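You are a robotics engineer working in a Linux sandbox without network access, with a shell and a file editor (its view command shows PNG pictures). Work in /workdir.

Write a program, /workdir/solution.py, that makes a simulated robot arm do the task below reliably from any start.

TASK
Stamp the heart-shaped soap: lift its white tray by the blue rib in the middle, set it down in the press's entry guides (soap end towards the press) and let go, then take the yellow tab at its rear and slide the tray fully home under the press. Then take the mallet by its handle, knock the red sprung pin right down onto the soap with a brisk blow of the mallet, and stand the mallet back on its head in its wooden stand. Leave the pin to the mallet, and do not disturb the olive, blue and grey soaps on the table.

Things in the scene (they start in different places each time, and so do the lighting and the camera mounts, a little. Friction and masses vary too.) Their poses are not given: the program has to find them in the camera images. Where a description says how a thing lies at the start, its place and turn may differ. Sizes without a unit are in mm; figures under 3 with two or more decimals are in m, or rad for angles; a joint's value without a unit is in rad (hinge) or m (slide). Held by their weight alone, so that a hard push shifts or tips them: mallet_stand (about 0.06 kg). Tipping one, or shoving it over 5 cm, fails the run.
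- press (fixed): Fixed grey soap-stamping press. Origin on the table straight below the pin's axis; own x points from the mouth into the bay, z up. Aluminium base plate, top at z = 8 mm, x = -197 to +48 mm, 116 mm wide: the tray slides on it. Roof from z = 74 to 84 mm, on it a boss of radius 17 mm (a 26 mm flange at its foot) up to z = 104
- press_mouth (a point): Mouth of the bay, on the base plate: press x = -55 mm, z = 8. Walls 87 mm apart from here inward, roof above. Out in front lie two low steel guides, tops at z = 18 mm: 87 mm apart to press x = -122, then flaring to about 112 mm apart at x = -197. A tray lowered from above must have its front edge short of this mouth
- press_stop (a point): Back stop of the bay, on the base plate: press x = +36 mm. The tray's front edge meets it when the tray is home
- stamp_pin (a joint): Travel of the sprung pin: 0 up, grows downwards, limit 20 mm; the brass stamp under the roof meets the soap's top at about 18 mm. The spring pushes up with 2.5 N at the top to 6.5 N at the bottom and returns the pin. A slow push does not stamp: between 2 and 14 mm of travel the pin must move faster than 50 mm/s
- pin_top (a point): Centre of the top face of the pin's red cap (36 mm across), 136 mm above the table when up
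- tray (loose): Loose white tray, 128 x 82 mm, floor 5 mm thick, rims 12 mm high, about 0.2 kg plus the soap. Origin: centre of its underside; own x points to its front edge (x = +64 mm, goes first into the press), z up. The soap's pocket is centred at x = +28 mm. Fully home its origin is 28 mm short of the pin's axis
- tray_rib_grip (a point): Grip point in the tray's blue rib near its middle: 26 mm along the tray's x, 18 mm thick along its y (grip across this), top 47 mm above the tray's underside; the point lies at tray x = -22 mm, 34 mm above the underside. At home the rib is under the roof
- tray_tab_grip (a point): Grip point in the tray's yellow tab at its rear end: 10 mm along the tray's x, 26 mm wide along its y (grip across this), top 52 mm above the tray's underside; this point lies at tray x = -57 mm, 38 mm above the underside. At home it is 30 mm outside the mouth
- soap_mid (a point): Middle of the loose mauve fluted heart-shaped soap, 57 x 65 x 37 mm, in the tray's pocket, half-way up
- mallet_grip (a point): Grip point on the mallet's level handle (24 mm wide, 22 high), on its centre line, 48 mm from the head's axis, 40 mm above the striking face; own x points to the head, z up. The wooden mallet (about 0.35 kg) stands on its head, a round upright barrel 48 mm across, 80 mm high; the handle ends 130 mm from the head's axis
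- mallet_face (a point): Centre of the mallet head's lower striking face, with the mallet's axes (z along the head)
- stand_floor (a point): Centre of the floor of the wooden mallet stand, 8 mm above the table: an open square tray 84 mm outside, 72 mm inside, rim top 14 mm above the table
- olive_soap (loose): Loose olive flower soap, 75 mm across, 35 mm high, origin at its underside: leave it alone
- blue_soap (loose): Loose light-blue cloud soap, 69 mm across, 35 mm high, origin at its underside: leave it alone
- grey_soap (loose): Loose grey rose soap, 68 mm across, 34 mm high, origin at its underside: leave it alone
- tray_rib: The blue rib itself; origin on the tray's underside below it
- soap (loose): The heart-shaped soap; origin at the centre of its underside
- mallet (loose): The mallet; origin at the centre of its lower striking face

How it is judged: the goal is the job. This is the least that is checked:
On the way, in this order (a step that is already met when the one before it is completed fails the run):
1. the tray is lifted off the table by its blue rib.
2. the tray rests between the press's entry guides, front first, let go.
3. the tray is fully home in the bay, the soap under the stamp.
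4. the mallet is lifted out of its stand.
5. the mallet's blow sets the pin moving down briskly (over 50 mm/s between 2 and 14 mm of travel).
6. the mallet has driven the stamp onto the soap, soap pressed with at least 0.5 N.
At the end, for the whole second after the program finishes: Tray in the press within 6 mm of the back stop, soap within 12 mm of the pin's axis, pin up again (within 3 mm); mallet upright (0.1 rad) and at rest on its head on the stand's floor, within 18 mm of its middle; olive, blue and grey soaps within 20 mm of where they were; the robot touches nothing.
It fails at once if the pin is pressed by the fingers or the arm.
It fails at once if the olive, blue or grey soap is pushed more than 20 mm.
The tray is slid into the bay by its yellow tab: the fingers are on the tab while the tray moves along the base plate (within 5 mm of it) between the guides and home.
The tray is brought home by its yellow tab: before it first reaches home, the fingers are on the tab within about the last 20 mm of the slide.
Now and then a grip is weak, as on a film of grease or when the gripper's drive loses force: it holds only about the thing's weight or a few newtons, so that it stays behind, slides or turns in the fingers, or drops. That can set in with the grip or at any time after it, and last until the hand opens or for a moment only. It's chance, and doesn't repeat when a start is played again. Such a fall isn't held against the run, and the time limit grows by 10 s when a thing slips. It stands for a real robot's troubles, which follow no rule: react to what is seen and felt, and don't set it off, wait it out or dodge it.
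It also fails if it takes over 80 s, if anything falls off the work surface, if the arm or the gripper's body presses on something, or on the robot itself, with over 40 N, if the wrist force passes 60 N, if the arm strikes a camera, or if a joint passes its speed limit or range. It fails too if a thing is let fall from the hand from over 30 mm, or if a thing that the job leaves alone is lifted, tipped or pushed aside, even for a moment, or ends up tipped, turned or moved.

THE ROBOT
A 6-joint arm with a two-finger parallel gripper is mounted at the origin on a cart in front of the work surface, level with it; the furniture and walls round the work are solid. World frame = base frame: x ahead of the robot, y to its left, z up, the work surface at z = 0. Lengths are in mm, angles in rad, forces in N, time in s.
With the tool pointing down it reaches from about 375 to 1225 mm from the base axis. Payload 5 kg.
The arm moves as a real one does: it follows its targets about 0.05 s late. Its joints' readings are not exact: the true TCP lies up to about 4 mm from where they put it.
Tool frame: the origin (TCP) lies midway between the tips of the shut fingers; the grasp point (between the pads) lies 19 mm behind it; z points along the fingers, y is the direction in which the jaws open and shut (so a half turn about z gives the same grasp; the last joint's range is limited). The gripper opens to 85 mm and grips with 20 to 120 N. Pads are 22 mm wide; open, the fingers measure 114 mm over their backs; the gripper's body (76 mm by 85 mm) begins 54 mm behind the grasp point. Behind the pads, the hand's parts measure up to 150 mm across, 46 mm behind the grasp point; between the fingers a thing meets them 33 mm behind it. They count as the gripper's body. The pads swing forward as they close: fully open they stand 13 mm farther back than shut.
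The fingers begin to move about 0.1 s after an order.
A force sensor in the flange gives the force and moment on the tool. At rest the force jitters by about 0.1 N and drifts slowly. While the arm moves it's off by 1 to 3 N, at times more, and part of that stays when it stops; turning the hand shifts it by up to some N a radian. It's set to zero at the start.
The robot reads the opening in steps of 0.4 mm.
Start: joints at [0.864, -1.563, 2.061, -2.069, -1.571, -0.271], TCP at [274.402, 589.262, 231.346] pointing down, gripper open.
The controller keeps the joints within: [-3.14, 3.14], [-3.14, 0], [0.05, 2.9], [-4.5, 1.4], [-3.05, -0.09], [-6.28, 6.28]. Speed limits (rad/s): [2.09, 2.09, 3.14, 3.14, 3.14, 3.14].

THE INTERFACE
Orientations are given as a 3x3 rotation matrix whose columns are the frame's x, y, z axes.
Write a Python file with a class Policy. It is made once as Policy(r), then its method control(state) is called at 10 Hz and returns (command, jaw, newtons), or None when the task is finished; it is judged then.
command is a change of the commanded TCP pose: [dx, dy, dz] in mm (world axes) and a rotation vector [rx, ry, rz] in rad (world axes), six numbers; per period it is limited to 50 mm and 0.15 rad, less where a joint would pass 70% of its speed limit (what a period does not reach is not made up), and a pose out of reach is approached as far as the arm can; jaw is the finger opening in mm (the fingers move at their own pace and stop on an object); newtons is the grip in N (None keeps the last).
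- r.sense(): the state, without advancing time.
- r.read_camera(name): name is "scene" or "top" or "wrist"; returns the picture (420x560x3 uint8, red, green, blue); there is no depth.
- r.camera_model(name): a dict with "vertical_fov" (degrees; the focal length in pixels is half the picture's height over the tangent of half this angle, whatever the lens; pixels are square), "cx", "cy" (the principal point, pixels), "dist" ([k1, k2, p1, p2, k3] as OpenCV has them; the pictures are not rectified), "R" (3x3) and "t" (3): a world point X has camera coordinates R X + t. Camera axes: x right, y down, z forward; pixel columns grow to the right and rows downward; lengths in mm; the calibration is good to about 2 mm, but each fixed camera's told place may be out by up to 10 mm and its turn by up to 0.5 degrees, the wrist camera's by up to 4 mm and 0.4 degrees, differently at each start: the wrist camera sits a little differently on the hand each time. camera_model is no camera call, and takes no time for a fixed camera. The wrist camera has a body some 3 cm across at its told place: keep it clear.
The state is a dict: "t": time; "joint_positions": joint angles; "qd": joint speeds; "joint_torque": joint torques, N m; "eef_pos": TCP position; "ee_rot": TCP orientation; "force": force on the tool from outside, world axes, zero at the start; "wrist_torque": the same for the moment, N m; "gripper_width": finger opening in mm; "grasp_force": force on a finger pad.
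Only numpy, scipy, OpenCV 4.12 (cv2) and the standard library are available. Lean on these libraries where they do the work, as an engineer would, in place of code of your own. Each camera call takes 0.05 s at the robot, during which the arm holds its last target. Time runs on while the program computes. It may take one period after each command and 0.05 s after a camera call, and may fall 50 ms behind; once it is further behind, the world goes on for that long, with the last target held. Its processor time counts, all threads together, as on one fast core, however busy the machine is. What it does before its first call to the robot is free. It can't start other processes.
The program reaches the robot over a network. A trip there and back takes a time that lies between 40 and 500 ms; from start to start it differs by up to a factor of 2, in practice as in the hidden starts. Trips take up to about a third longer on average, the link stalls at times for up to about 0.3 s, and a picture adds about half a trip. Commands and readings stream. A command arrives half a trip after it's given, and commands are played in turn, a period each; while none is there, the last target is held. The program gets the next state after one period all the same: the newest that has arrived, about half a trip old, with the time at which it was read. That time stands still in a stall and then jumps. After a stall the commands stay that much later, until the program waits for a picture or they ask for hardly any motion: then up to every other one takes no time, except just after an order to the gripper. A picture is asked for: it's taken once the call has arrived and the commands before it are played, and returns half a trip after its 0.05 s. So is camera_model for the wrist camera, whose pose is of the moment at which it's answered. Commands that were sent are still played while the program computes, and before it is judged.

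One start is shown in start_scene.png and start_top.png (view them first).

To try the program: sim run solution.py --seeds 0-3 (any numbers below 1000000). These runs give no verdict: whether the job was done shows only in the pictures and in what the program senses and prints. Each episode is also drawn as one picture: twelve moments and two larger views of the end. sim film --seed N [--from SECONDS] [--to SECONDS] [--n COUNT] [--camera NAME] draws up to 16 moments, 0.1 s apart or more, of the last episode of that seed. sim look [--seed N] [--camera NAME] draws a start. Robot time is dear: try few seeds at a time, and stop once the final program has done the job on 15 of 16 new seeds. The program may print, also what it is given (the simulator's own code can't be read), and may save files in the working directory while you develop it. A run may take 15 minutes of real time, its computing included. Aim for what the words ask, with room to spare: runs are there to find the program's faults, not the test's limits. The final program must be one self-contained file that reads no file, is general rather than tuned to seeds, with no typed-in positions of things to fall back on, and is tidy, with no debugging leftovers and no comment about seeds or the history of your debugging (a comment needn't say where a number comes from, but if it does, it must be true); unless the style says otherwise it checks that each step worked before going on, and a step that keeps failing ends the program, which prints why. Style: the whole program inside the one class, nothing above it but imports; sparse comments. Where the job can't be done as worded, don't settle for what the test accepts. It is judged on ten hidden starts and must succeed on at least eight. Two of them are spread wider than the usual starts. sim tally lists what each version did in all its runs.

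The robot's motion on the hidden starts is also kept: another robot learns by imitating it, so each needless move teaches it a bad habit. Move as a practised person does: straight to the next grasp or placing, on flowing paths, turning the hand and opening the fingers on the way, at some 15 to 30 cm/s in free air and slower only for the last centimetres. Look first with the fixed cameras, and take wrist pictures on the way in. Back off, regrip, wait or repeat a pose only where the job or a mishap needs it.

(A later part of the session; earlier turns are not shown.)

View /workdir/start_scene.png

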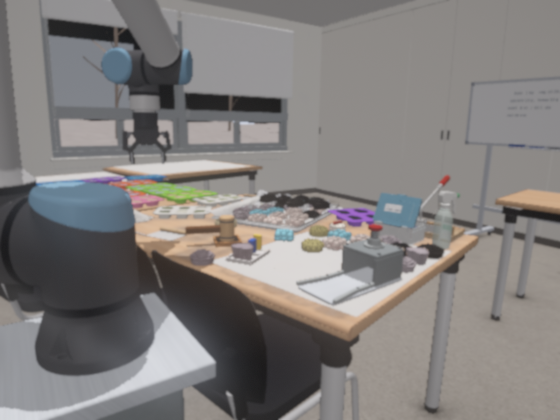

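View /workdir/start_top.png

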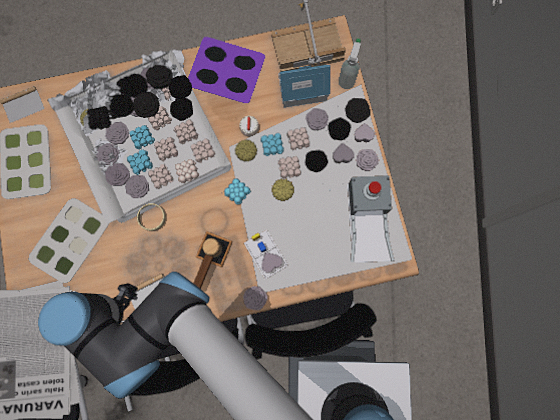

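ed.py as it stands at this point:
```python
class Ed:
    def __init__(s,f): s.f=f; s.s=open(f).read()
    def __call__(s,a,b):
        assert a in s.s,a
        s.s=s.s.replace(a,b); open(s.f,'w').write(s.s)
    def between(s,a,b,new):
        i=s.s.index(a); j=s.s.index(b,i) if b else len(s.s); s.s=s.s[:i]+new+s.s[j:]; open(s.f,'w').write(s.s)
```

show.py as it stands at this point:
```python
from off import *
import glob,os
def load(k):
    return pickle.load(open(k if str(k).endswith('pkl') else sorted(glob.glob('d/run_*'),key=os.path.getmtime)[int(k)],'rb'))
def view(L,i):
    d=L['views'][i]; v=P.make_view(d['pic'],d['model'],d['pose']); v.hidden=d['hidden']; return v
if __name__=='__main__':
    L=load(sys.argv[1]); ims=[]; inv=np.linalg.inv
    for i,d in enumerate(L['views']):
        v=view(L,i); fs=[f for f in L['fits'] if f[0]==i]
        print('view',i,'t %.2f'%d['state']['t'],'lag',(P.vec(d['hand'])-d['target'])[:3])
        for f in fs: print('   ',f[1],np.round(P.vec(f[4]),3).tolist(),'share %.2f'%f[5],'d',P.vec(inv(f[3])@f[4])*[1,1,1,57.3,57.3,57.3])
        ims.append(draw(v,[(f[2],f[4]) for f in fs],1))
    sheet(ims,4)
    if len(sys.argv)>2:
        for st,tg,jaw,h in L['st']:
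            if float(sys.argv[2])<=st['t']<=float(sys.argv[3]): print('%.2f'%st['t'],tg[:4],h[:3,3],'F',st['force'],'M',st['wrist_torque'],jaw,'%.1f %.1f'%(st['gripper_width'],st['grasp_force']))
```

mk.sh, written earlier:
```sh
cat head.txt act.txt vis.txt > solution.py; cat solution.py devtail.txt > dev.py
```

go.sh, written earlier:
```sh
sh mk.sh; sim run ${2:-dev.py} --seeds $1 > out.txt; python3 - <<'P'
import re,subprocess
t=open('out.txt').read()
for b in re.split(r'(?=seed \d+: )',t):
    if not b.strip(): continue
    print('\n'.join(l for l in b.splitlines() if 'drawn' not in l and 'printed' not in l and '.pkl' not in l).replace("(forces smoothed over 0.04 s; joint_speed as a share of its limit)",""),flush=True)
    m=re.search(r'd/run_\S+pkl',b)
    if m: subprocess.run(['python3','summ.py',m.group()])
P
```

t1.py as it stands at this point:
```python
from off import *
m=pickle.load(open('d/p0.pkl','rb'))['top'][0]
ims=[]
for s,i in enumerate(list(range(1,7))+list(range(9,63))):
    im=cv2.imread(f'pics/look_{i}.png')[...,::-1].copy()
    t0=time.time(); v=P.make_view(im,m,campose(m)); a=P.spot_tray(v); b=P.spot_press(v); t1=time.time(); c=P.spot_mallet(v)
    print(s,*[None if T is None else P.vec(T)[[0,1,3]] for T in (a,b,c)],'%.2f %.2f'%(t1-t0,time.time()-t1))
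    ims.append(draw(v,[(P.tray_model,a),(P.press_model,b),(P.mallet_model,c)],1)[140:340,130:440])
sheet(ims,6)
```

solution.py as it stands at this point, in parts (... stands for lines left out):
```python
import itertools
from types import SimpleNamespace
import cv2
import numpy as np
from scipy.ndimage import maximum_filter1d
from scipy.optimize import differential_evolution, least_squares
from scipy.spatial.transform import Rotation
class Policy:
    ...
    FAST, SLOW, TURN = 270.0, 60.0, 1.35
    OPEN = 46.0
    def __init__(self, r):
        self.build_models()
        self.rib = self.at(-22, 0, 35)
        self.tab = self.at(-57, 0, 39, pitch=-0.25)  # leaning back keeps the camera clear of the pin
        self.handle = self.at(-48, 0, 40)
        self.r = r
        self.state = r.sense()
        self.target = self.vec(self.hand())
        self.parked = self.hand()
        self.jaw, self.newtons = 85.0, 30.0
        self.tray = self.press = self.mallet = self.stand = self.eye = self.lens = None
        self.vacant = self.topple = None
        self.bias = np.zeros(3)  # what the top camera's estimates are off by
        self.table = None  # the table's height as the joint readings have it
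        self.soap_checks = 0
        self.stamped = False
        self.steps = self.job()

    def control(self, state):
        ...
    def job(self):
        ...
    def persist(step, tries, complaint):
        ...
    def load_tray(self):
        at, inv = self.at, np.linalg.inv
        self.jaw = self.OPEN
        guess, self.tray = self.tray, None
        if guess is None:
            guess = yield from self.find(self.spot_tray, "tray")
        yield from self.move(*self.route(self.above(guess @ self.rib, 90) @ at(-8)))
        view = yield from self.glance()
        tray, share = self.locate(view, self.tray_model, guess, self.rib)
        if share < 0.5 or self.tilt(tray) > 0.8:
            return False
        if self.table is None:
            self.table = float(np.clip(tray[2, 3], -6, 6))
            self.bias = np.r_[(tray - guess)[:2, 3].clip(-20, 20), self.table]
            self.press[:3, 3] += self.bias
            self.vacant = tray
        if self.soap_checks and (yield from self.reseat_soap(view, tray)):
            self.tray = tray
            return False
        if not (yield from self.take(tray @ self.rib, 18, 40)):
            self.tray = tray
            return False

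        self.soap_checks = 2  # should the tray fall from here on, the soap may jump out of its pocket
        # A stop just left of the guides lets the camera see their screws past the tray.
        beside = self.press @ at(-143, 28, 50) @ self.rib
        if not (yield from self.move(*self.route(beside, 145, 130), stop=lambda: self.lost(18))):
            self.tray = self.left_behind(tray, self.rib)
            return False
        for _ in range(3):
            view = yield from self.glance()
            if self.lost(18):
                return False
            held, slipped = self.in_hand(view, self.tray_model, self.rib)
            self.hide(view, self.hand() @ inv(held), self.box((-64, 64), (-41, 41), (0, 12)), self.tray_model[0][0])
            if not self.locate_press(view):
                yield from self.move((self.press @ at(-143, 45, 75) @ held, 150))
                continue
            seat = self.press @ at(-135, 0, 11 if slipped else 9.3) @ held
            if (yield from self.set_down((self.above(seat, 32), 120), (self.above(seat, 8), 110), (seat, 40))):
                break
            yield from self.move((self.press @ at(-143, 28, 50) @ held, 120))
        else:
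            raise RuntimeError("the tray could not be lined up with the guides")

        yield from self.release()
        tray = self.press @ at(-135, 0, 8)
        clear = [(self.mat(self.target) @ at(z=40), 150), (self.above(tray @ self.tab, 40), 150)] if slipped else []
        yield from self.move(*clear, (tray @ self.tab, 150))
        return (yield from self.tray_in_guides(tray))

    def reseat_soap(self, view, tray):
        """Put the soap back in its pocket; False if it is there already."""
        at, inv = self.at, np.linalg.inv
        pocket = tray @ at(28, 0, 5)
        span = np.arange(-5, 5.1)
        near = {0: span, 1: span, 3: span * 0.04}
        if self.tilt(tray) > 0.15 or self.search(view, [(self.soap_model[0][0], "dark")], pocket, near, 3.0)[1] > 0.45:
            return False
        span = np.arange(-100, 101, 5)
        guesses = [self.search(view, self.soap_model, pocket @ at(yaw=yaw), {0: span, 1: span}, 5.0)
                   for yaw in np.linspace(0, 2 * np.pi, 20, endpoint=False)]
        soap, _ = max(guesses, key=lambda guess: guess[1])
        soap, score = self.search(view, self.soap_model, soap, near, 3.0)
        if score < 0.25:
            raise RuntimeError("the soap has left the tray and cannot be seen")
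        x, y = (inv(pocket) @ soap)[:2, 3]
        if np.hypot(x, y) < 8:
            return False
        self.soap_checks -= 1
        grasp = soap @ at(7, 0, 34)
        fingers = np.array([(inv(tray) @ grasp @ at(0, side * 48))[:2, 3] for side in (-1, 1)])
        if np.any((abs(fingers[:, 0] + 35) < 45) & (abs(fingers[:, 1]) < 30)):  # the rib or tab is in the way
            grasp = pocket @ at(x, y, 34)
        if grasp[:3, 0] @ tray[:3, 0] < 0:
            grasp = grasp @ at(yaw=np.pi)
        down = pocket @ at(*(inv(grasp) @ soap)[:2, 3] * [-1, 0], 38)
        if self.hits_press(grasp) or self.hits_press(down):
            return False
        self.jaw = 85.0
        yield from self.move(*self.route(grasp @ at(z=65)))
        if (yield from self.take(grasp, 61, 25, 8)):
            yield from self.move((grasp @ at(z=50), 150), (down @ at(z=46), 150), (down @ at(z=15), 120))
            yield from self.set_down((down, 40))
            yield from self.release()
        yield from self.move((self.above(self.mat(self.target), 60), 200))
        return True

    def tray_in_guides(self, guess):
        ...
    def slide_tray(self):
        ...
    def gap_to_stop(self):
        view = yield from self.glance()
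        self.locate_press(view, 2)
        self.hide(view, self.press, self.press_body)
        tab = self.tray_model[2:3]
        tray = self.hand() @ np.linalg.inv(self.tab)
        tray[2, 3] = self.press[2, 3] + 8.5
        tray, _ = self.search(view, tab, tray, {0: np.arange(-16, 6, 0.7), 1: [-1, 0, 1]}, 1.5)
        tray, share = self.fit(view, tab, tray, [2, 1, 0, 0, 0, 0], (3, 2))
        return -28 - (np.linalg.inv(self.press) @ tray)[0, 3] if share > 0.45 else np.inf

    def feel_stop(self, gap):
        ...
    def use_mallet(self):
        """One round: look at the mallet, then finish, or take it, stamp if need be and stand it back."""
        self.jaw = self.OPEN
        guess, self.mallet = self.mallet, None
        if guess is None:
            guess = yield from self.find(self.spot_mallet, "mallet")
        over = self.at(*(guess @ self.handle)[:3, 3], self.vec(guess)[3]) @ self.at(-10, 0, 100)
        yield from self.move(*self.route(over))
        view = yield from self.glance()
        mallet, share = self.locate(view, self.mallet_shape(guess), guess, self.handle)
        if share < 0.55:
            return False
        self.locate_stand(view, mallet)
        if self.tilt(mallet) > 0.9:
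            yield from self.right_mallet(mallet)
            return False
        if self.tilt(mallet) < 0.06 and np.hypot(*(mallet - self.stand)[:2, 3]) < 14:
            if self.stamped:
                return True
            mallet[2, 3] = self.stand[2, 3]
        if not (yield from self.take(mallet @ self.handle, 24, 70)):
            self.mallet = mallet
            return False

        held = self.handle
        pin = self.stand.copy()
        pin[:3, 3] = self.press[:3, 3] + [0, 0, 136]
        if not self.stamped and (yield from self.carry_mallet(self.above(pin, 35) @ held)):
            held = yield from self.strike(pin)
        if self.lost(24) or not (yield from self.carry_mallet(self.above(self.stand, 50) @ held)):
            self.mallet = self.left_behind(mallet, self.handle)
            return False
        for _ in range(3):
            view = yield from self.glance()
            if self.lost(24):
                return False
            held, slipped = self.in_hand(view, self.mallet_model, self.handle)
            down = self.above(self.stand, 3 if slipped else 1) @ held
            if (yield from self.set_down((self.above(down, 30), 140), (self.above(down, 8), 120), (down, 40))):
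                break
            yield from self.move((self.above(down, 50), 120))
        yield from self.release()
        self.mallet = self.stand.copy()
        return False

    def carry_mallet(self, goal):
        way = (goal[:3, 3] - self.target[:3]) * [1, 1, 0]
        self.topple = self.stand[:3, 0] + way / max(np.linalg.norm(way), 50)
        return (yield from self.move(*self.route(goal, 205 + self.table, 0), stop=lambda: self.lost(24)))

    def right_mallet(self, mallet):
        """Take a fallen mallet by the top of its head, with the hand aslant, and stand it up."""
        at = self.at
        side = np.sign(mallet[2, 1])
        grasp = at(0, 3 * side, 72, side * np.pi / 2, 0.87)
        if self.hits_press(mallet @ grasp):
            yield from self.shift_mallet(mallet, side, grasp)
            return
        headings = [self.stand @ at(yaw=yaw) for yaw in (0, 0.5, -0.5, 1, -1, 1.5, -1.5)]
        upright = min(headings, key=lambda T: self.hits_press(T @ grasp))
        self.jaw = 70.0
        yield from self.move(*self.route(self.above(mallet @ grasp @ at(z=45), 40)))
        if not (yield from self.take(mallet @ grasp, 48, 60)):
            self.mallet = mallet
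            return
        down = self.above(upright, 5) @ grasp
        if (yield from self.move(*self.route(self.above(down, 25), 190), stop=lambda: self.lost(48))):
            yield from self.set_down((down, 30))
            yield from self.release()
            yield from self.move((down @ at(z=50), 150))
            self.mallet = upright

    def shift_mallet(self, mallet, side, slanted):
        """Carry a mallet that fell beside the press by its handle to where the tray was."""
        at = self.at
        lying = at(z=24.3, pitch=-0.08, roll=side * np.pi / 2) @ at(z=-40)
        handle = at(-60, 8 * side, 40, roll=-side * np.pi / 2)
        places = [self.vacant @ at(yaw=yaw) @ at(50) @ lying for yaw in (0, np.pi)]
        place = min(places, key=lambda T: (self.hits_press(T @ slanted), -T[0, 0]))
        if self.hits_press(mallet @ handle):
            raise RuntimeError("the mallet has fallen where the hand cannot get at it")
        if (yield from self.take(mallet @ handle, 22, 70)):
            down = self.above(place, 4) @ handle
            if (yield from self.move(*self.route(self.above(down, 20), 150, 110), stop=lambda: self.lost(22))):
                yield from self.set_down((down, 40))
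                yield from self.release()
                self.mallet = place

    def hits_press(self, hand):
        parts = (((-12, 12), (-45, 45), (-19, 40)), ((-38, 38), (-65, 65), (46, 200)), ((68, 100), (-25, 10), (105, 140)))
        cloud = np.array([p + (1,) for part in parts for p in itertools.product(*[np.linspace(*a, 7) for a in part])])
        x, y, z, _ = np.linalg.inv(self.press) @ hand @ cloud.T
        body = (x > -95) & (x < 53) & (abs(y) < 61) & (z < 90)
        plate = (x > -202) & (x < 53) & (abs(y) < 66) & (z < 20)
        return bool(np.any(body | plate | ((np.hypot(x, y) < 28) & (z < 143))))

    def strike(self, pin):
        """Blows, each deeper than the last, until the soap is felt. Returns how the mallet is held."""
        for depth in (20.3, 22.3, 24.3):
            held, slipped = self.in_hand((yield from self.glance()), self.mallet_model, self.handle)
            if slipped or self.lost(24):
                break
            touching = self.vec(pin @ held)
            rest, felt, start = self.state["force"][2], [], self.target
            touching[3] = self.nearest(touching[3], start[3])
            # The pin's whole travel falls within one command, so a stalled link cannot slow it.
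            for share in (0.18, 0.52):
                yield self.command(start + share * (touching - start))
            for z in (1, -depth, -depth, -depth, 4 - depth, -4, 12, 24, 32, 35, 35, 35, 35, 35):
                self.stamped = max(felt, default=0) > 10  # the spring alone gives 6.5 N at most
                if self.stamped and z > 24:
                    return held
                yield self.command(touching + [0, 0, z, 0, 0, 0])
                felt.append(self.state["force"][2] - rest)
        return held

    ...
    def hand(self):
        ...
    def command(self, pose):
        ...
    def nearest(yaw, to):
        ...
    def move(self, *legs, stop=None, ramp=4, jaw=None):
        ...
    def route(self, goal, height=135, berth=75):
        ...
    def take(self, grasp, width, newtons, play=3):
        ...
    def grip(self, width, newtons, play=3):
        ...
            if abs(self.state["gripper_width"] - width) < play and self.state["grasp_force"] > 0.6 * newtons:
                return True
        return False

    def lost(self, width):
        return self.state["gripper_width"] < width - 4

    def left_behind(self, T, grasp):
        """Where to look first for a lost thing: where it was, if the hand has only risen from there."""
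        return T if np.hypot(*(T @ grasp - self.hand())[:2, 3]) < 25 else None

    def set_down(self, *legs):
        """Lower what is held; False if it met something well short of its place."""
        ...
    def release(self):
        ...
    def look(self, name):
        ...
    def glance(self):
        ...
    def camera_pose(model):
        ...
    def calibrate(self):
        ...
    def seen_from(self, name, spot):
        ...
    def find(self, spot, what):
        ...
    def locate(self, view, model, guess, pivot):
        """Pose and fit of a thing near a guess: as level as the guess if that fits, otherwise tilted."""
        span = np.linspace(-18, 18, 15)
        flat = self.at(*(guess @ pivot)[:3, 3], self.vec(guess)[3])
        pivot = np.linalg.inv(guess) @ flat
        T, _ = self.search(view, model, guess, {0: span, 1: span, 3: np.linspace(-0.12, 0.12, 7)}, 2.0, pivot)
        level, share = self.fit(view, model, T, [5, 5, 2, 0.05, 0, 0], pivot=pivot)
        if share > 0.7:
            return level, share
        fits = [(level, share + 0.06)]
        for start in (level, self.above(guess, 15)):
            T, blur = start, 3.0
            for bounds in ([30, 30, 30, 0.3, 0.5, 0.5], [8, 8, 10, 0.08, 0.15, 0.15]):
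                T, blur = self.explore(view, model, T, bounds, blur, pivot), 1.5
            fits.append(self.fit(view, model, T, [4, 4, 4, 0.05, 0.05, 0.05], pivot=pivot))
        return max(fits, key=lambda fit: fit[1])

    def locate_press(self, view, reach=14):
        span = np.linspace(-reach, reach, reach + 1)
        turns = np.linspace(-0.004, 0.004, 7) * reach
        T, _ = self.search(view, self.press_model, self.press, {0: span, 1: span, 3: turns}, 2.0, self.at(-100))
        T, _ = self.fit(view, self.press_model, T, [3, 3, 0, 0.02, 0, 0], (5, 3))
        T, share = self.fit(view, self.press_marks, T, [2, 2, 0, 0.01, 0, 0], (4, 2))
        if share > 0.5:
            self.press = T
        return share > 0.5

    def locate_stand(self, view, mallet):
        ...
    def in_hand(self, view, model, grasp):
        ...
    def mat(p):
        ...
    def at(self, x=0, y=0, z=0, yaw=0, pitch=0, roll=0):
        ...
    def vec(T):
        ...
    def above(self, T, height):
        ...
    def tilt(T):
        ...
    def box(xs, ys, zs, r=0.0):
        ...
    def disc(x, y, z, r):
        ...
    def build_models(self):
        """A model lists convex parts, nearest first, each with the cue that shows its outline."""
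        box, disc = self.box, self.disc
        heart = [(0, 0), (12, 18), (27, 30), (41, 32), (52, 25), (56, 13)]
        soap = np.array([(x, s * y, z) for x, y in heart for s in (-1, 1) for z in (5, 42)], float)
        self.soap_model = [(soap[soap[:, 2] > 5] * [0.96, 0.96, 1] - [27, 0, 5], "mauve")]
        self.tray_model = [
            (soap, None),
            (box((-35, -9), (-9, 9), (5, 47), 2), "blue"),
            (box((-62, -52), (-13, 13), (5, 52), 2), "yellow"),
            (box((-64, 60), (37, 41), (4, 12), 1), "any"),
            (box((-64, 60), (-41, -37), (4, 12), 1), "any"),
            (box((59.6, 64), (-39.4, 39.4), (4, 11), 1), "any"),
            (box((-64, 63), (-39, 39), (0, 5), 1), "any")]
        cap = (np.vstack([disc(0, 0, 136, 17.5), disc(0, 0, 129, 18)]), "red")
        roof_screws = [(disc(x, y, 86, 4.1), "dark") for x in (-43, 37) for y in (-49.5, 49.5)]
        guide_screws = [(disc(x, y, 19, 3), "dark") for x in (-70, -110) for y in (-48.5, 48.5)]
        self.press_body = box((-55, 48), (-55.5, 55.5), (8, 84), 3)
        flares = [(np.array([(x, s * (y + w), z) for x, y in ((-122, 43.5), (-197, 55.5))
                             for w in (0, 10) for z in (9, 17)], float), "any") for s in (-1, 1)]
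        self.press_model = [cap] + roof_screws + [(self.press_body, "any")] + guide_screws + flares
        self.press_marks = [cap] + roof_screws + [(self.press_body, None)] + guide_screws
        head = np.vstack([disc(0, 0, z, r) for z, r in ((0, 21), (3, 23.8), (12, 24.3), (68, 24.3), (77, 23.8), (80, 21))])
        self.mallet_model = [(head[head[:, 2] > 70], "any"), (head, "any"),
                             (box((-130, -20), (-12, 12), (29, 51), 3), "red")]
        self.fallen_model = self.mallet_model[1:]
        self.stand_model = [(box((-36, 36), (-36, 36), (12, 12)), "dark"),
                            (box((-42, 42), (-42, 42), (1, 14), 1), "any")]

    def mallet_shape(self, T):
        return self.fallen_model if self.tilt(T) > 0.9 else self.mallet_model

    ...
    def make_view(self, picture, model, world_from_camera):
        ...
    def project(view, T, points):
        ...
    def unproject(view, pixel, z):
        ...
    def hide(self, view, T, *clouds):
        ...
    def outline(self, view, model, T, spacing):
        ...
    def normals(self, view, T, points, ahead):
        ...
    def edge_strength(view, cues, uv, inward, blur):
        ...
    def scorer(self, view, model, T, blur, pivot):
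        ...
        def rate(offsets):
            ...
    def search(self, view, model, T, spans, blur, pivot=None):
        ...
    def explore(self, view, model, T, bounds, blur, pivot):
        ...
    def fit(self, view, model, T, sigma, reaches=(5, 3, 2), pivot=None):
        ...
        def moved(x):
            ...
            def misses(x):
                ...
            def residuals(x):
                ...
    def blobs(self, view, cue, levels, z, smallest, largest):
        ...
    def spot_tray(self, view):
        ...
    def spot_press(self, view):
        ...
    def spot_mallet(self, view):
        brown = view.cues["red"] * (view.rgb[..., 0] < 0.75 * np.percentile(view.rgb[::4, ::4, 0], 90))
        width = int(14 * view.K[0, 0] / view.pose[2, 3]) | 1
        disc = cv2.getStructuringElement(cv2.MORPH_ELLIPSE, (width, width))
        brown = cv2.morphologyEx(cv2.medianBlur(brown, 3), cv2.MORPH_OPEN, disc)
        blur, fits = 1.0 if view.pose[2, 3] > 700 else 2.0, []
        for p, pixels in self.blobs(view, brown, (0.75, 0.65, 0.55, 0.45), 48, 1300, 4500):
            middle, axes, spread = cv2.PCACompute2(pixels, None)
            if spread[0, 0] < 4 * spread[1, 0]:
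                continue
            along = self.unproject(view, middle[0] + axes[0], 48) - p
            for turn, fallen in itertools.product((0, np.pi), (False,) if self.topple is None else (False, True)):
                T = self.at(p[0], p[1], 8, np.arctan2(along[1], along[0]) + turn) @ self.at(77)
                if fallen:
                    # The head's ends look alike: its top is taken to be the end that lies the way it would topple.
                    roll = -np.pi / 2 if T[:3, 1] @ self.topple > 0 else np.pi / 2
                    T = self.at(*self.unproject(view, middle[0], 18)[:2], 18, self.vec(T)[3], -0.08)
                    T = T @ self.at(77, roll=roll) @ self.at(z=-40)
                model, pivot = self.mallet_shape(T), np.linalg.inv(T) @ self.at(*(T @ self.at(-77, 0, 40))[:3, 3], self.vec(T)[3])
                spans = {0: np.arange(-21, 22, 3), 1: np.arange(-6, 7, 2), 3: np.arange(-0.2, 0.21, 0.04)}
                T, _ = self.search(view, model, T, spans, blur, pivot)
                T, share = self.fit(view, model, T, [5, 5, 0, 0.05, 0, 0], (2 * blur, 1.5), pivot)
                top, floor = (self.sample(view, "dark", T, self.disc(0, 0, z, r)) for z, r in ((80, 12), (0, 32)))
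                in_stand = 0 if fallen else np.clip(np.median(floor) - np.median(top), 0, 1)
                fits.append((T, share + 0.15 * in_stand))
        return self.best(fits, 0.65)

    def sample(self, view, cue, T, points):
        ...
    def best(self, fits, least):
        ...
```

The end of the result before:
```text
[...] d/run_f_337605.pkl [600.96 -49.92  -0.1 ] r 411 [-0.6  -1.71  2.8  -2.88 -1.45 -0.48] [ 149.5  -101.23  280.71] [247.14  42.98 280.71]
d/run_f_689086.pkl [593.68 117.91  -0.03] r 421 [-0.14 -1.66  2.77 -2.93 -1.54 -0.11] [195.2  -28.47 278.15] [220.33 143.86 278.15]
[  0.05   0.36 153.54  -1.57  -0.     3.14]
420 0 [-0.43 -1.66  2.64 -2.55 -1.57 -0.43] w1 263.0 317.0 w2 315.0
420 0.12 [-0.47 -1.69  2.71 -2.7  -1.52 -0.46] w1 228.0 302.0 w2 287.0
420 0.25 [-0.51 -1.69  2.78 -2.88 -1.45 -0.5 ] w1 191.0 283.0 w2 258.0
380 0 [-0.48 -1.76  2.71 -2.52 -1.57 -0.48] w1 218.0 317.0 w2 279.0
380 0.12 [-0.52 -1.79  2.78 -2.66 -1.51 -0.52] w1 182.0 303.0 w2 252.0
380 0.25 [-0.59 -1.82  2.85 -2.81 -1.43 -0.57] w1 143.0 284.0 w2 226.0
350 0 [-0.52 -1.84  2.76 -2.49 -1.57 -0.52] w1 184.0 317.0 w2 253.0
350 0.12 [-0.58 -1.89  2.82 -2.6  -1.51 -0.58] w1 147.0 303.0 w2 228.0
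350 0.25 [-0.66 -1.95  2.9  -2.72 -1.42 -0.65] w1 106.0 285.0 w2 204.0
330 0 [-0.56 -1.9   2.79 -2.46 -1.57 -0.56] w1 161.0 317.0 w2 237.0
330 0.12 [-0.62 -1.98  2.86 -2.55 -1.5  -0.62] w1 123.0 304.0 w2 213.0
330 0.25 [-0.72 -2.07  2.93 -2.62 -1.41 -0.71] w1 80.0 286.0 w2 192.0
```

```bash
cd /workdir; python3 - <<'E'
from ed import Ed
R=Ed('vis.txt')
R("self.press_marks = [cap] + roof_screws","self.press_marks = [(cap[0], None)] + roof_screws")
R=Ed('act.txt')
R("self.at(-57, 0, 39, pitch=-0.25)","self.at(-57, 0, 40, pitch=-0.1)")
R("pocket, near, 3.0)[1] > 0.45","pocket, near, 3.0)[1] > 0.4")
R("at(-143, 28, 50)","at(-143, 26, 64)")
R("at(-143, 45, 75)","at(-143, 50, 100)")
R("(self.above(seat, 32), 120)","(self.above(seat, 36), 130)")
R("at(-135, 0,","at(-133, 0,")
R("if not self.locate_press(view):","if self.locate_press(view) is None:")
R("if share > 0.7:\n            return level","if share > 0.62:\n            return level")
R("""        T, share = self.fit(view, self.press_marks, T, [2, 2, 0, 0.01, 0, 0], (4, 2))
        if share > 0.5:
            self.press = T
        return share > 0.5
""","""        T, share = self.fit(view, self.press_marks, T, [2, 2, 1, 0.01, 0, 0], (4, 2))
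        if share < 0.55:
            return None
        self.press = self.above(T, self.table - T[2, 3])
        return T
""")
R("""        self.locate_press(view, 2)
        self.hide(view, self.press, self.press_body)
""","""        press = self.locate_press(view, 2)
        press = self.press if press is None else press
        self.hide(view, press, self.press_body)
""")
R("tray[2, 3] = self.press[2, 3] + 8.5","tray[2, 3] = press[2, 3] + 8.5")
R("return -28 - (np.linalg.inv(self.press) @ tray)","return -28 - (np.linalg.inv(press) @ tray)")
R.between("    def hits_press","    def strike(",'''    def hits_press(self, hand, jaw=OPEN):
        half = jaw / 2 + 14
        parts = [((-11, 11), (-half, half), (-17, 40)), ((-20, 20), (-half - 22, half + 22), (46, 70)),
                 ((-38, 38), (-43, 43), (54, 200)), ((68, 100), (-25, 10), (105, 140))]
        cloud = [p + (1,) for part in parts for p in itertools.product(*[np.linspace(*a, 7) for a in part])]
        points = (np.linalg.inv(self.press) @ hand @ np.transpose(cloud))[:3].T
        solids = [((-58, -59, 0), (51, 59, 87)), ((-21, -21, 0), (21, 21, 140)), ((-93, -16, 0), (0, 16, 63)),
                  ((-200, -60, 0), (0, 60, 9)), ((-200, 42, 0), (0, 66, 19)), ((-200, -66, 0), (0, -42, 19))]
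        return any(((points > low) & (points < high)).all(1).any() for low, high in solids)

''')
R("self.hits_press(mallet @ grasp)","self.hits_press(mallet @ grasp, 70)")
R("self.hits_press(T @ grasp)","self.hits_press(T @ grasp, 70)")
R("self.hits_press(T @ slanted)","self.hits_press(T @ slanted, 70)")
R("self.hits_press(grasp) or self.hits_press(down)","self.hits_press(grasp, 85) or self.hits_press(down, 85)")
R("""        if not self.stamped and (yield from self.carry_mallet(self.above(pin, 35) @ held)):""",
"""        if not self.stamped and (yield from self.carry_mallet(self.above(pin, 35) @ held, mallet @ held)):""")
R("def carry_mallet(self, goal):\n","def carry_mallet(self, goal, source=None):\n        \"\"\"False if the mallet is lost, or if the grip gives way while it is still over source.\"\"\"\n")
R("""        return (yield from self.move(*self.route(goal, 205 + self.table, 0), stop=lambda: self.lost(24)))
""","""
        def failing():
            lifting = source is not None and np.hypot(*(self.target[:2] - source[:2, 3])) < 25
            return self.lost(24) or (lifting and self.weak())

        return (yield from self.move(*self.route(goal, 205 + self.table, 0), stop=failing))
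""")
R("if slipped or self.lost(24):","if slipped or self.weak():")
R("    def left_behind(","    def weak(self):\n        return self.state[\"grasp_force\"] < 0.25 * self.newtons\n\n    def left_behind(")
R=Ed('fault.txt'); R("if out[1] != 0 or","if out[1] != 0 or (st['grasp_force'] < .3 and st['t'] > s.t0 + delay + .5) or")
R=Ed('devtail.txt'); R('        if name == "in_hand"','        if name == "locate_press": o = out is not None\n        if name == "in_hand"')
E
echo g > d/tag; sh go.sh 14 faulty.py;  python3 show.py -1 >/dev/null; cp m.png m2.png
echo "[(70,0.5,23.8,0.25)]" > d/fault; sh go.sh 15 faulty.py;  python3 show.py -1 >/dev/null
```

View /workdir/m2.png

```text
seed 14: ran (26.64 s, 1.07 s of it while the program computed)
  peaks : {'wrist_N': 15.38, 'joint_speed': 0.44}
    plan (70, 0.9, 23.9, 9)
    Stopped: the mallet has fallen where the hand cannot get at it
1 run
== d/run_g_689086.pkl T 25.1083
 cal [ 0.31 -1.51 -0.25] 0.98
  3.5:take=True 6.4:in_hand=(False, [0.0, 0.0, 0.0]) 6.4:locate_press=True 7.4:set_down=True 8.5:locate_press=True 8.5:load_tray=True 10.6:locate_press=True 10.6:gap_to_stop=3.92 12.1:feel_stop=True 12.2:slide_tray=True 15.4:take=True 17.5:carry_mallet=True 17.9:in_hand=(True, [0.0, 0.0, 0.0]) 17.9:strike=False 17.9:use_mallet=False 22.3:find=False
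  0:tel 0.73 0:pel 0.87 1:?? 0.98 2:tel 0.91 3:tel 0.72 3:pel 0.76 3:pks 0.97 4:pel 0.58 4:pks 0.96 4:tel 0.75 5:mel 0.97 5:mel 0.97 6:pel 0.72 6:pks 0.84 6:?? 0.58 7:mel 0.95 7:sel 0.73 8:mel 0.23 8:mel 0.16 8:mel 0.21 8:mel 0.19 13:mel 0.24 13:fel 0.53 13:mel 0.68 13:fel 0.97 14:fel 0.95 14:sel 0.00
  press [[0.4, 1.2, -0.2], [0.4, 1.3, -0.2], [0.2, 1.1, -0.2], [0.0, -0.0, -0.0]]
  z [('t', -0.7), ('p', -1.2), ('p', -0.9), ('t', 7.2), ('p', -0.6), ('m', 5.9)]
   set_down dFz [ 0  1 -1 -1 -2 -1 -2 -1 -2 -1  2  2  2] dFx max 1
   feel_stop dFz [ 0  0  0  0  0  0  0  0  3  8 10  0  1  0 -1] dFx max 10
   strike dFz [ 0  0 -2  0  2  1  3  3  1] dFx max 2
  grip . . . . . . . . . . . . 0 0 39 39 39 39 39 39 39 39 39 39 39 39 39 39 39 39 39 39 39 . . . . 0 0 24 24 24 24 24 24 24 24 24 24 24 24 24 25 . . . . . . . . . . . . . 0 0 68 68 68 68 68 68 68 5 3 0 0 . . . . . . . . . . . . . . . . . . . . . . . . . . . . . . .
seed 15: ran (36.48 s, 1.2 s of it while the program computed)
  peaks : {'wrist_N': 23.48, 'joint_speed': 0.56}
    plan (70, 0.5, 23.8, 0.25)
1 run
== d/run_g_412779.pkl T 34.6083
 cal [2.8  3.08 1.19] 0.98
  5.3:take=True 8.8:in_hand=(False, [0.0, 0.0, 0.0]) 8.8:locate_press=True 9.9:set_down=True 11.5:locate_press=True 11.5:load_tray=True 13.8:locate_press=False 13.8:gap_to_stop=4.81 14.3:feel_stop=True 14.6:slide_tray=True 19.1:take=True 20.0:carry_mallet=False 20.8:carry_mallet=True 21.1:in_hand=(False, [0.0, 0.0, 0.0]) 22.0:set_down=True 22.3:use_mallet=False 24.7:take=True 27.9:carry_mallet=True 28.3:in_hand=(False, [0.0, 0.0, 0.0]) 29.3:strike=True 32.4:carry_mallet=True 32.6:in_hand=(False, [0.0, 0.0, 0.0]) 33.5:set_down=True 33.8:use_mallet=False 35.0:use_mallet=True
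  0:tel 0.88 0:pel 0.75 1:?? 0.98 2:tel 0.84 3:tel 0.76 3:pel 0.60 3:pks 0.97 4:pel 0.52 4:pks 0.75 4:tel 0.76 5:mel 0.37 5:mel 0.80 6:pel 0.42 6:pks 0.52 6:?? 0.75 7:mel 0.91 7:sel 0.76 8:mel 0.81 9:mel 0.92 9:sel 0.71 10:mel 0.80 11:mel 0.79 12:mel 0.96 12:sel 0.77
  press [[0.0, 1.3, 0.3], [0.0, 1.4, 0.2], [0.5, 1.3, 0.4], [0.0, 0.0, 0.0]]
  z [('t', -2.3), ('p', -1.6), ('p', -1.2), ('t', 6.9), ('p', -1.5), ('m', 5.7), ('m', 6.3), ('m', 6.0)]
   set_down dFz [ 0  0  0  1  1 -1  0 -1 -1  0  0  1  0  0] dFx max 1
   feel_stop dFz [ 0  0 -1  0 -1  0 -1  9 13  2  0  2  2] dFx max 16
   set_down dFz [ 0  0  0  0  0  0 -1  0  0  1  0  3  3] dFx max 2
   strike dFz [ 0  1  1  1  6 23 11  6  3 -1  0  1  0  1] dFx max 3
   set_down dFz [0 1 1 1 2 1 1 1 2 2 2 4 4] dFx max 1
  grip . . . . . . . . . . . . . . . . . . . . 0 0 38 39 39 39 39 39 39 39 39 39 39 39 39 39 39 39 39 39 39 39 . . . . . . 0 0 24 24 24 24 24 24 24 24 24 . . . . . . . . . . . . . . . . . . . . . 0 0 68 68 68 68 11 68 68 68 68 68 68 68 68 . . . . . . . . . . 0 0 68 68 68 68 68 68 68 68 68 68 68 68 68 68 68 68 68 68 68 72 70 69 69 69 69 69 69 69 69 69 69 69 69 69 69 69 69 69 69 69 69 . . . . . .
```

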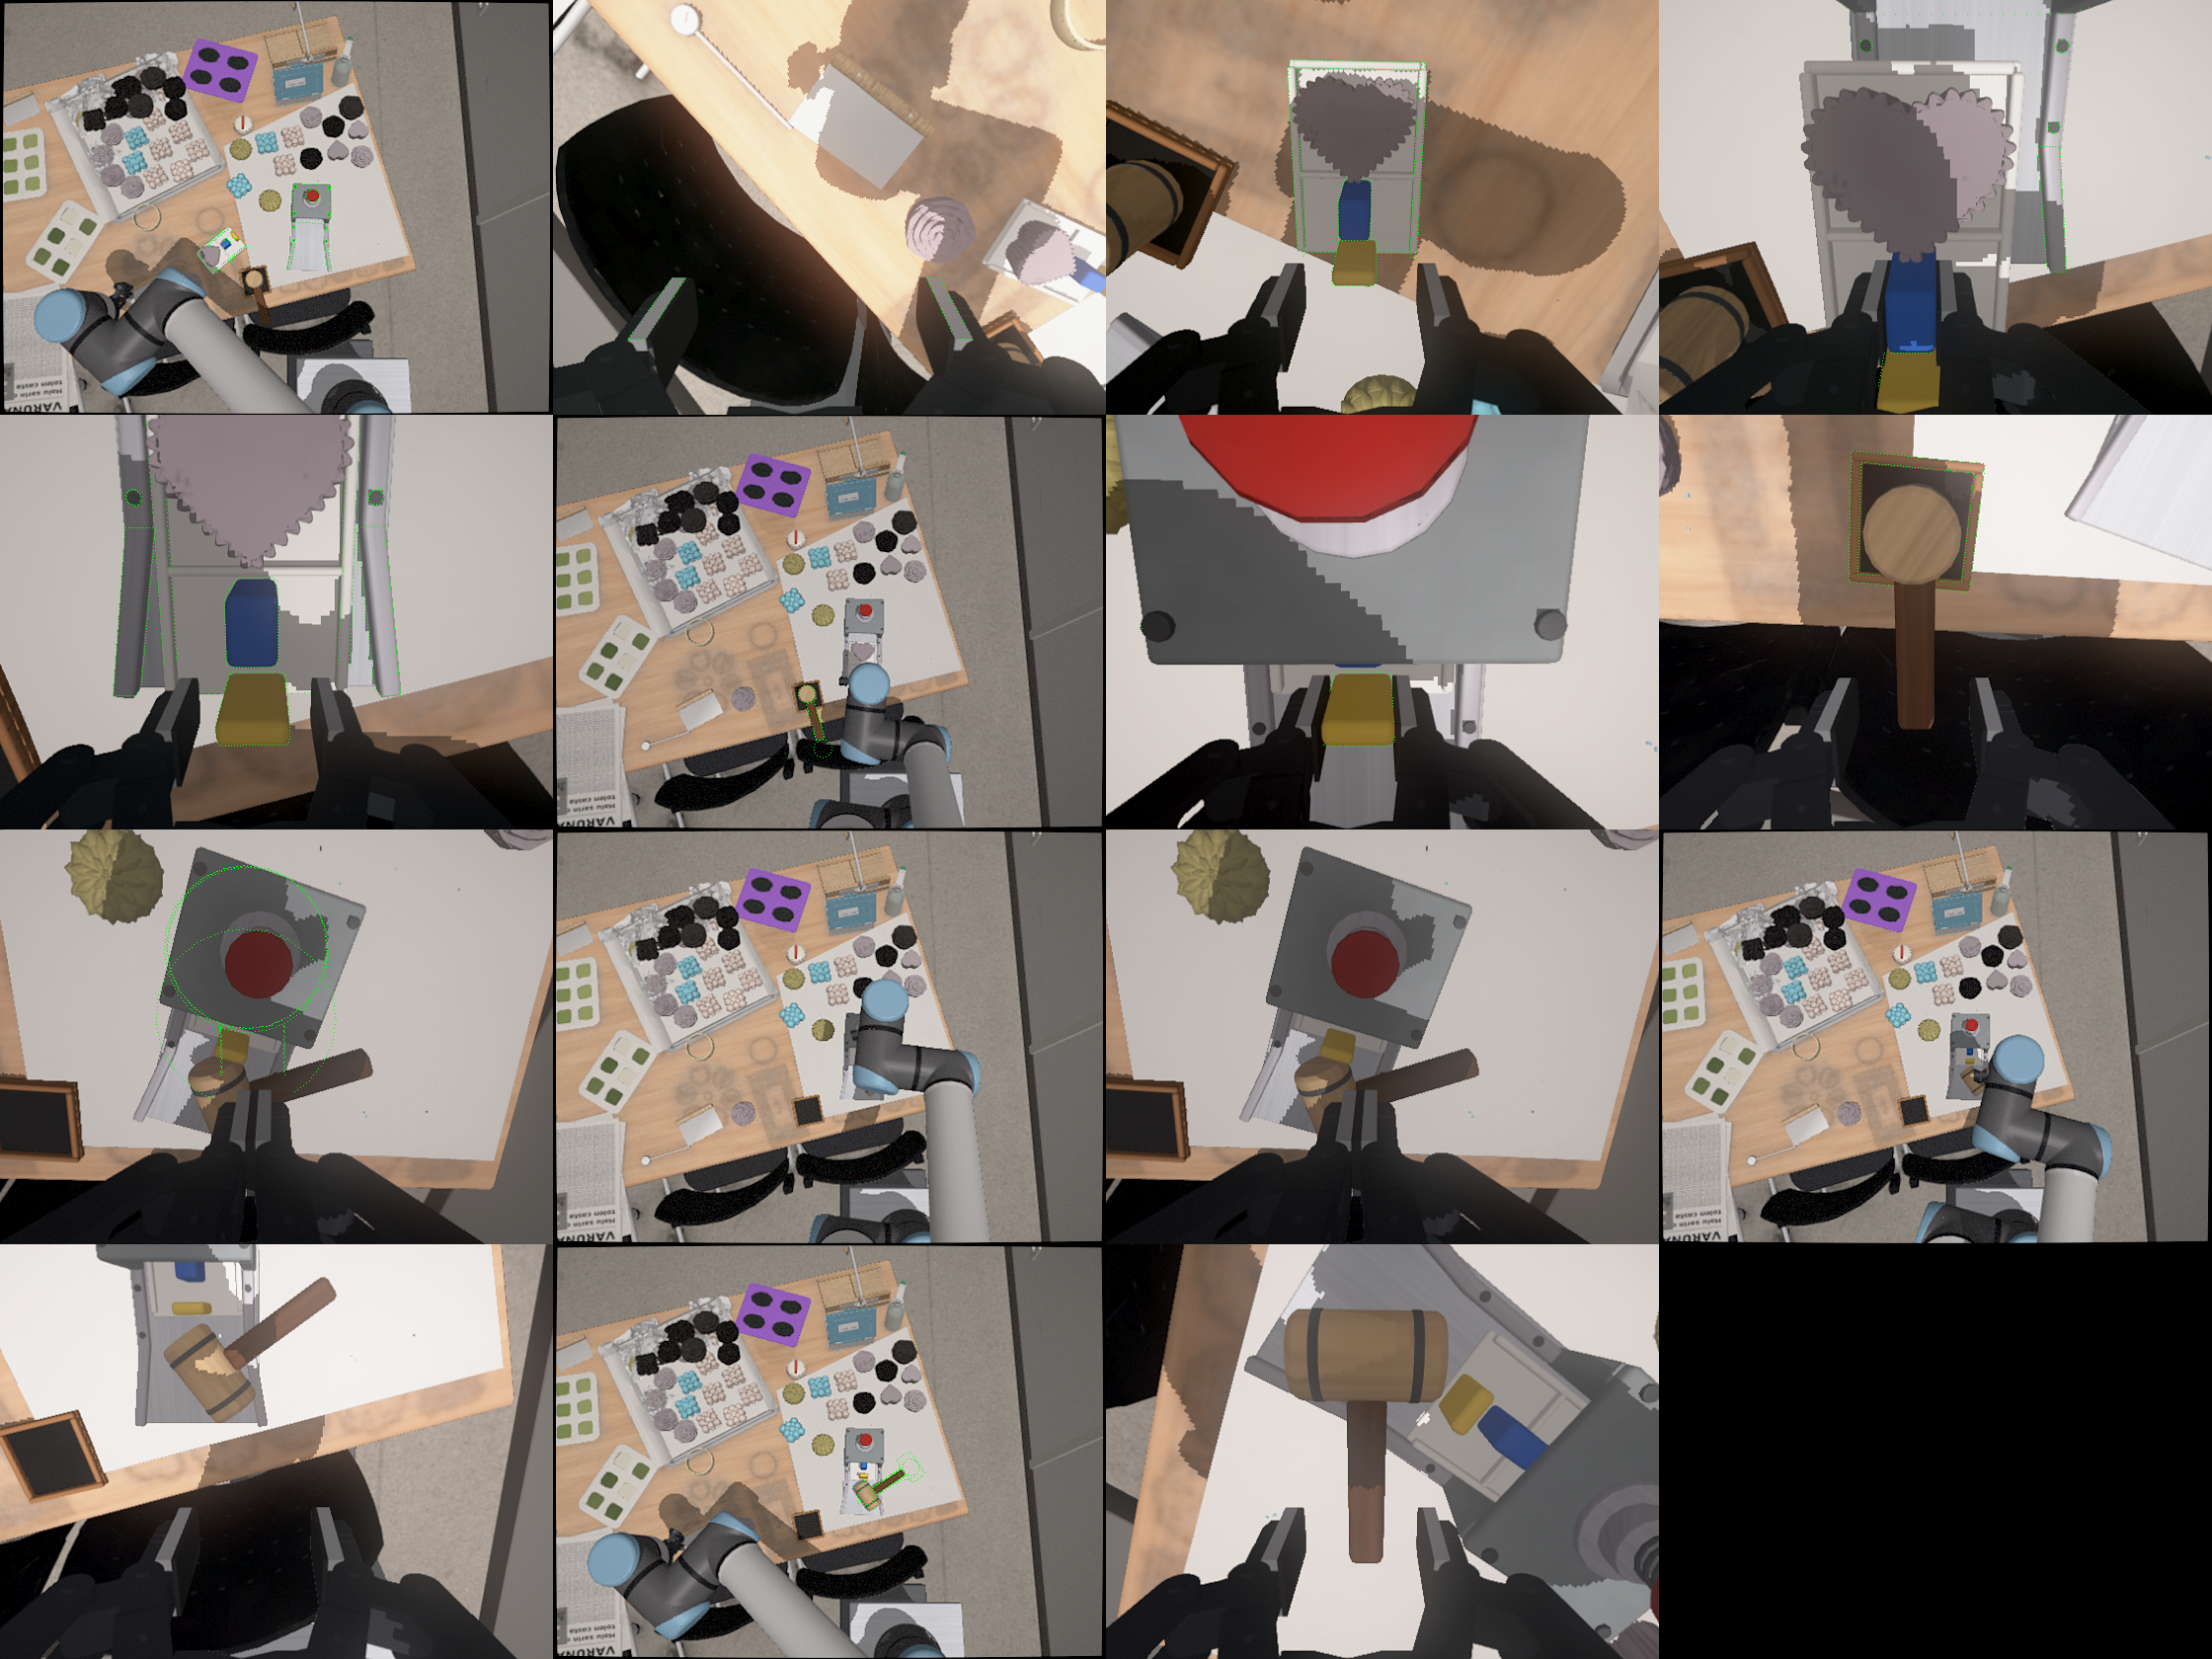

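```bash
cd /workdir; python3 - <<'E'
from ed import Ed
R=Ed('vis.txt')
R("(0.75, 0.65, 0.55, 0.45), 48, 1300, 4500","(0.75, 0.65, 0.55, 0.47, 0.4, 0.33), 48, 1300, 4500")
R.between("                top, floor =","        return self.best(fits, 0.65)",'''                spots = (self.disc(0, 0, 40 if fallen else 80, 12), self.disc(-80, 0, 45, 5), self.disc(0, 0, 0, 32))
                head, handle, floor = (np.median(self.sample(view, "dark", T, points)) for points in spots)
                in_stand = 0 if fallen else np.clip(floor - head, 0, 1)
                fits.append((T, share + 0.15 * in_stand - 0.3 * (head > handle - 0.1)))
''')
R=Ed('act.txt')
R("""        handle = at(-60, 8 * side, 40, roll=-side * np.pi / 2)
""","""        grasps = [at(x, up * side, 40, roll=-side * np.pi / 2) @ at(pitch=lean)
                  for lean in (0, 0.4, -0.4) for up in (8, 15) for x in (-55, -75, -95, -115)]
        handle = next((grasp for grasp in grasps if not self.hits_press(mallet @ grasp, 38)), None)
""")
R("if self.hits_press(mallet @ handle):","if handle is None:")
R("""        if (yield from self.take(mallet @ handle, 22, 70)):""","""        self.jaw = 38.0
        if (yield from self.take(mallet @ handle, 22, 100)):""")
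R("jaw=OPEN","jaw")
E
sh mk.sh; python3 t1.py | awk -F'|' '{print $NF}' > /dev/null; cat > t8.py <<'E'
import importlib.util
from show import *
from solution import Policy
Q=Policy.__new__(Policy); Q.build_models(); Q.topple=None; at=Q.at
Q.best=lambda fits,least:(print(np.round(sorted([f[1] for f in fits])[::-1][:3],2),end=' '),Policy.best(Q,fits,least))[1]
m=pickle.load(open('d/p0.pkl','rb'))['top'][0]
for s,i in enumerate(list(range(1,7))+list(range(9,63))):
    T=Q.spot_mallet(Q.make_view(cv2.imread(f'pics/look_{i}.png')[...,::-1].copy(),m,campose(m))); print(None if T is None else '%.1f'%Q.vec(T)[3],end=' | ')
print()
L=load('d/run_g_689086.pkl'); T=Q.spot_mallet(view(L,5)); print(Q.vec(T)); Q.topple=np.array([1,0,0])
for i in (10,12,13,14): t=time.time(); T=Q.spot_mallet(view(L,i)); print(i,None if T is None else Q.vec(T),time.time()-t)
Q.press=[f for f in L['fits'] if f[1]=='press_marks'][-1][4]; mallet=[f for f in L['fits'] if f[1]=='fallen_model'][-1][4]; side=np.sign(mallet[2,1]); print(Q.vec(mallet))
print([(x,up,lean) for lean in (0,.4,-.4) for up in (8,15) for x in (-55,-75,-95,-115) if not Q.hits_press(mallet@at(x,up*side,40,roll=-side*np.pi/2)@at(pitch=lean),38)])
E
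python3 t8.py
```

```text
[0.99 0.76 0.34] -0.5 | [1.09 0.56] 0.0 | [1.01 0.64 0.59] -0.1 | [ 1.07  0.4  -0.03] -0.5 | [1.1  0.71 0.33] -0.1 | [1.07 0.62] -0.3 | [0.39 0.39] None | [1.09 0.5  0.37] -0.3 | [1.04 0.68 0.53] -0.2 | [1.1 0.7] -0.7 | [0.4  0.39 0.09] None | [1.1  0.57 0.38] -0.2 | [1.04 0.65] -0.1 | [1.04 0.63 0.57] 0.1 | [1.12 0.56 0.34] 0.3 | [0.49 0.47] None | [1.07 0.6  0.41] 0.5 | [1.07 0.74] 0.2 | [0.62 0.38] None | [1.02 0.99 0.96] 0.1 | [1.05 0.5 ] 0.1 | [0.99 0.58] 0.3 | [1.1  0.61 0.59] -0.5 | [1.04 0.75 0.44] -0.3 | [1.01 0.78] 0.2 | [1.04 0.48 0.46] -0.2 | [0.98 0.54] -0.2 | [1.04 0.59] 0.4 | [1.12 0.57 0.52] -0.2 | [1.1  0.73 0.14] -0.3 | [1.04 0.74] -0.2 | [1.1  0.28] 0.6 | [1.01 0.99 0.83] -0.0 | [1.12 0.79 0.26] -0.2 | [0.53 0.36] None | [1.08 1.05 0.73] 0.2 | [1.04 0.96 0.43] -0.4 | [1.02 0.72 0.45] 0.3 | [0.59 0.42] None | [1.1  1.07 0.67] 0.7 | [0.94 0.63 0.54] -0.1 | [1.01 0.53] -0.1 | [1.12 0.38] 0.5 | [1.04 0.56 0.51] 0.5 | [0.9  0.31] 0.0 | [1.1  0.56 0.56] -0.2 | [1.1  0.43 0.4 ] 0.0 | [1.09 0.56 0.41] -0.3 | [] None | [1.   0.56] -0.2 | [0.99 0.91 0.45] 0.1 | [1.1  0.84 0.52] 0.5 | [1.1  0.65 0.51] 0.1 | [0.92 0.58 0.4 ] -0.2 | [1.06 0.49] -0.2 | [0.83 0.43 0.11] -0.1 | [1.1  0.46] 0.2 | [1.12 0.75 0.38] -0.7 | [1.   0.38] -0.2 | [0.99 0.77 0.55] 0.5 | 
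[1.12 0.67] [367.6  289.89   8.     0.3    0.     0.  ]
[] 10 None 0.020848989486694336
[0.3  0.27 0.18] 12 None 0.13121247291564941
[0.98 0.68 0.64] 13 [419.36  93.77  24.15   2.17  -0.08   1.57] 0.2381737232208252
[0.29 0.29 0.12] 14 None 0.15214133262634277
[419.37  85.51  30.72   2.16  -0.08   1.57]
[(-115, 8, 0), (-115, 15, 0), (-55, 15, 0.4), (-115, 8, -0.4), (-95, 15, -0.4), (-115, 15, -0.4)]
```

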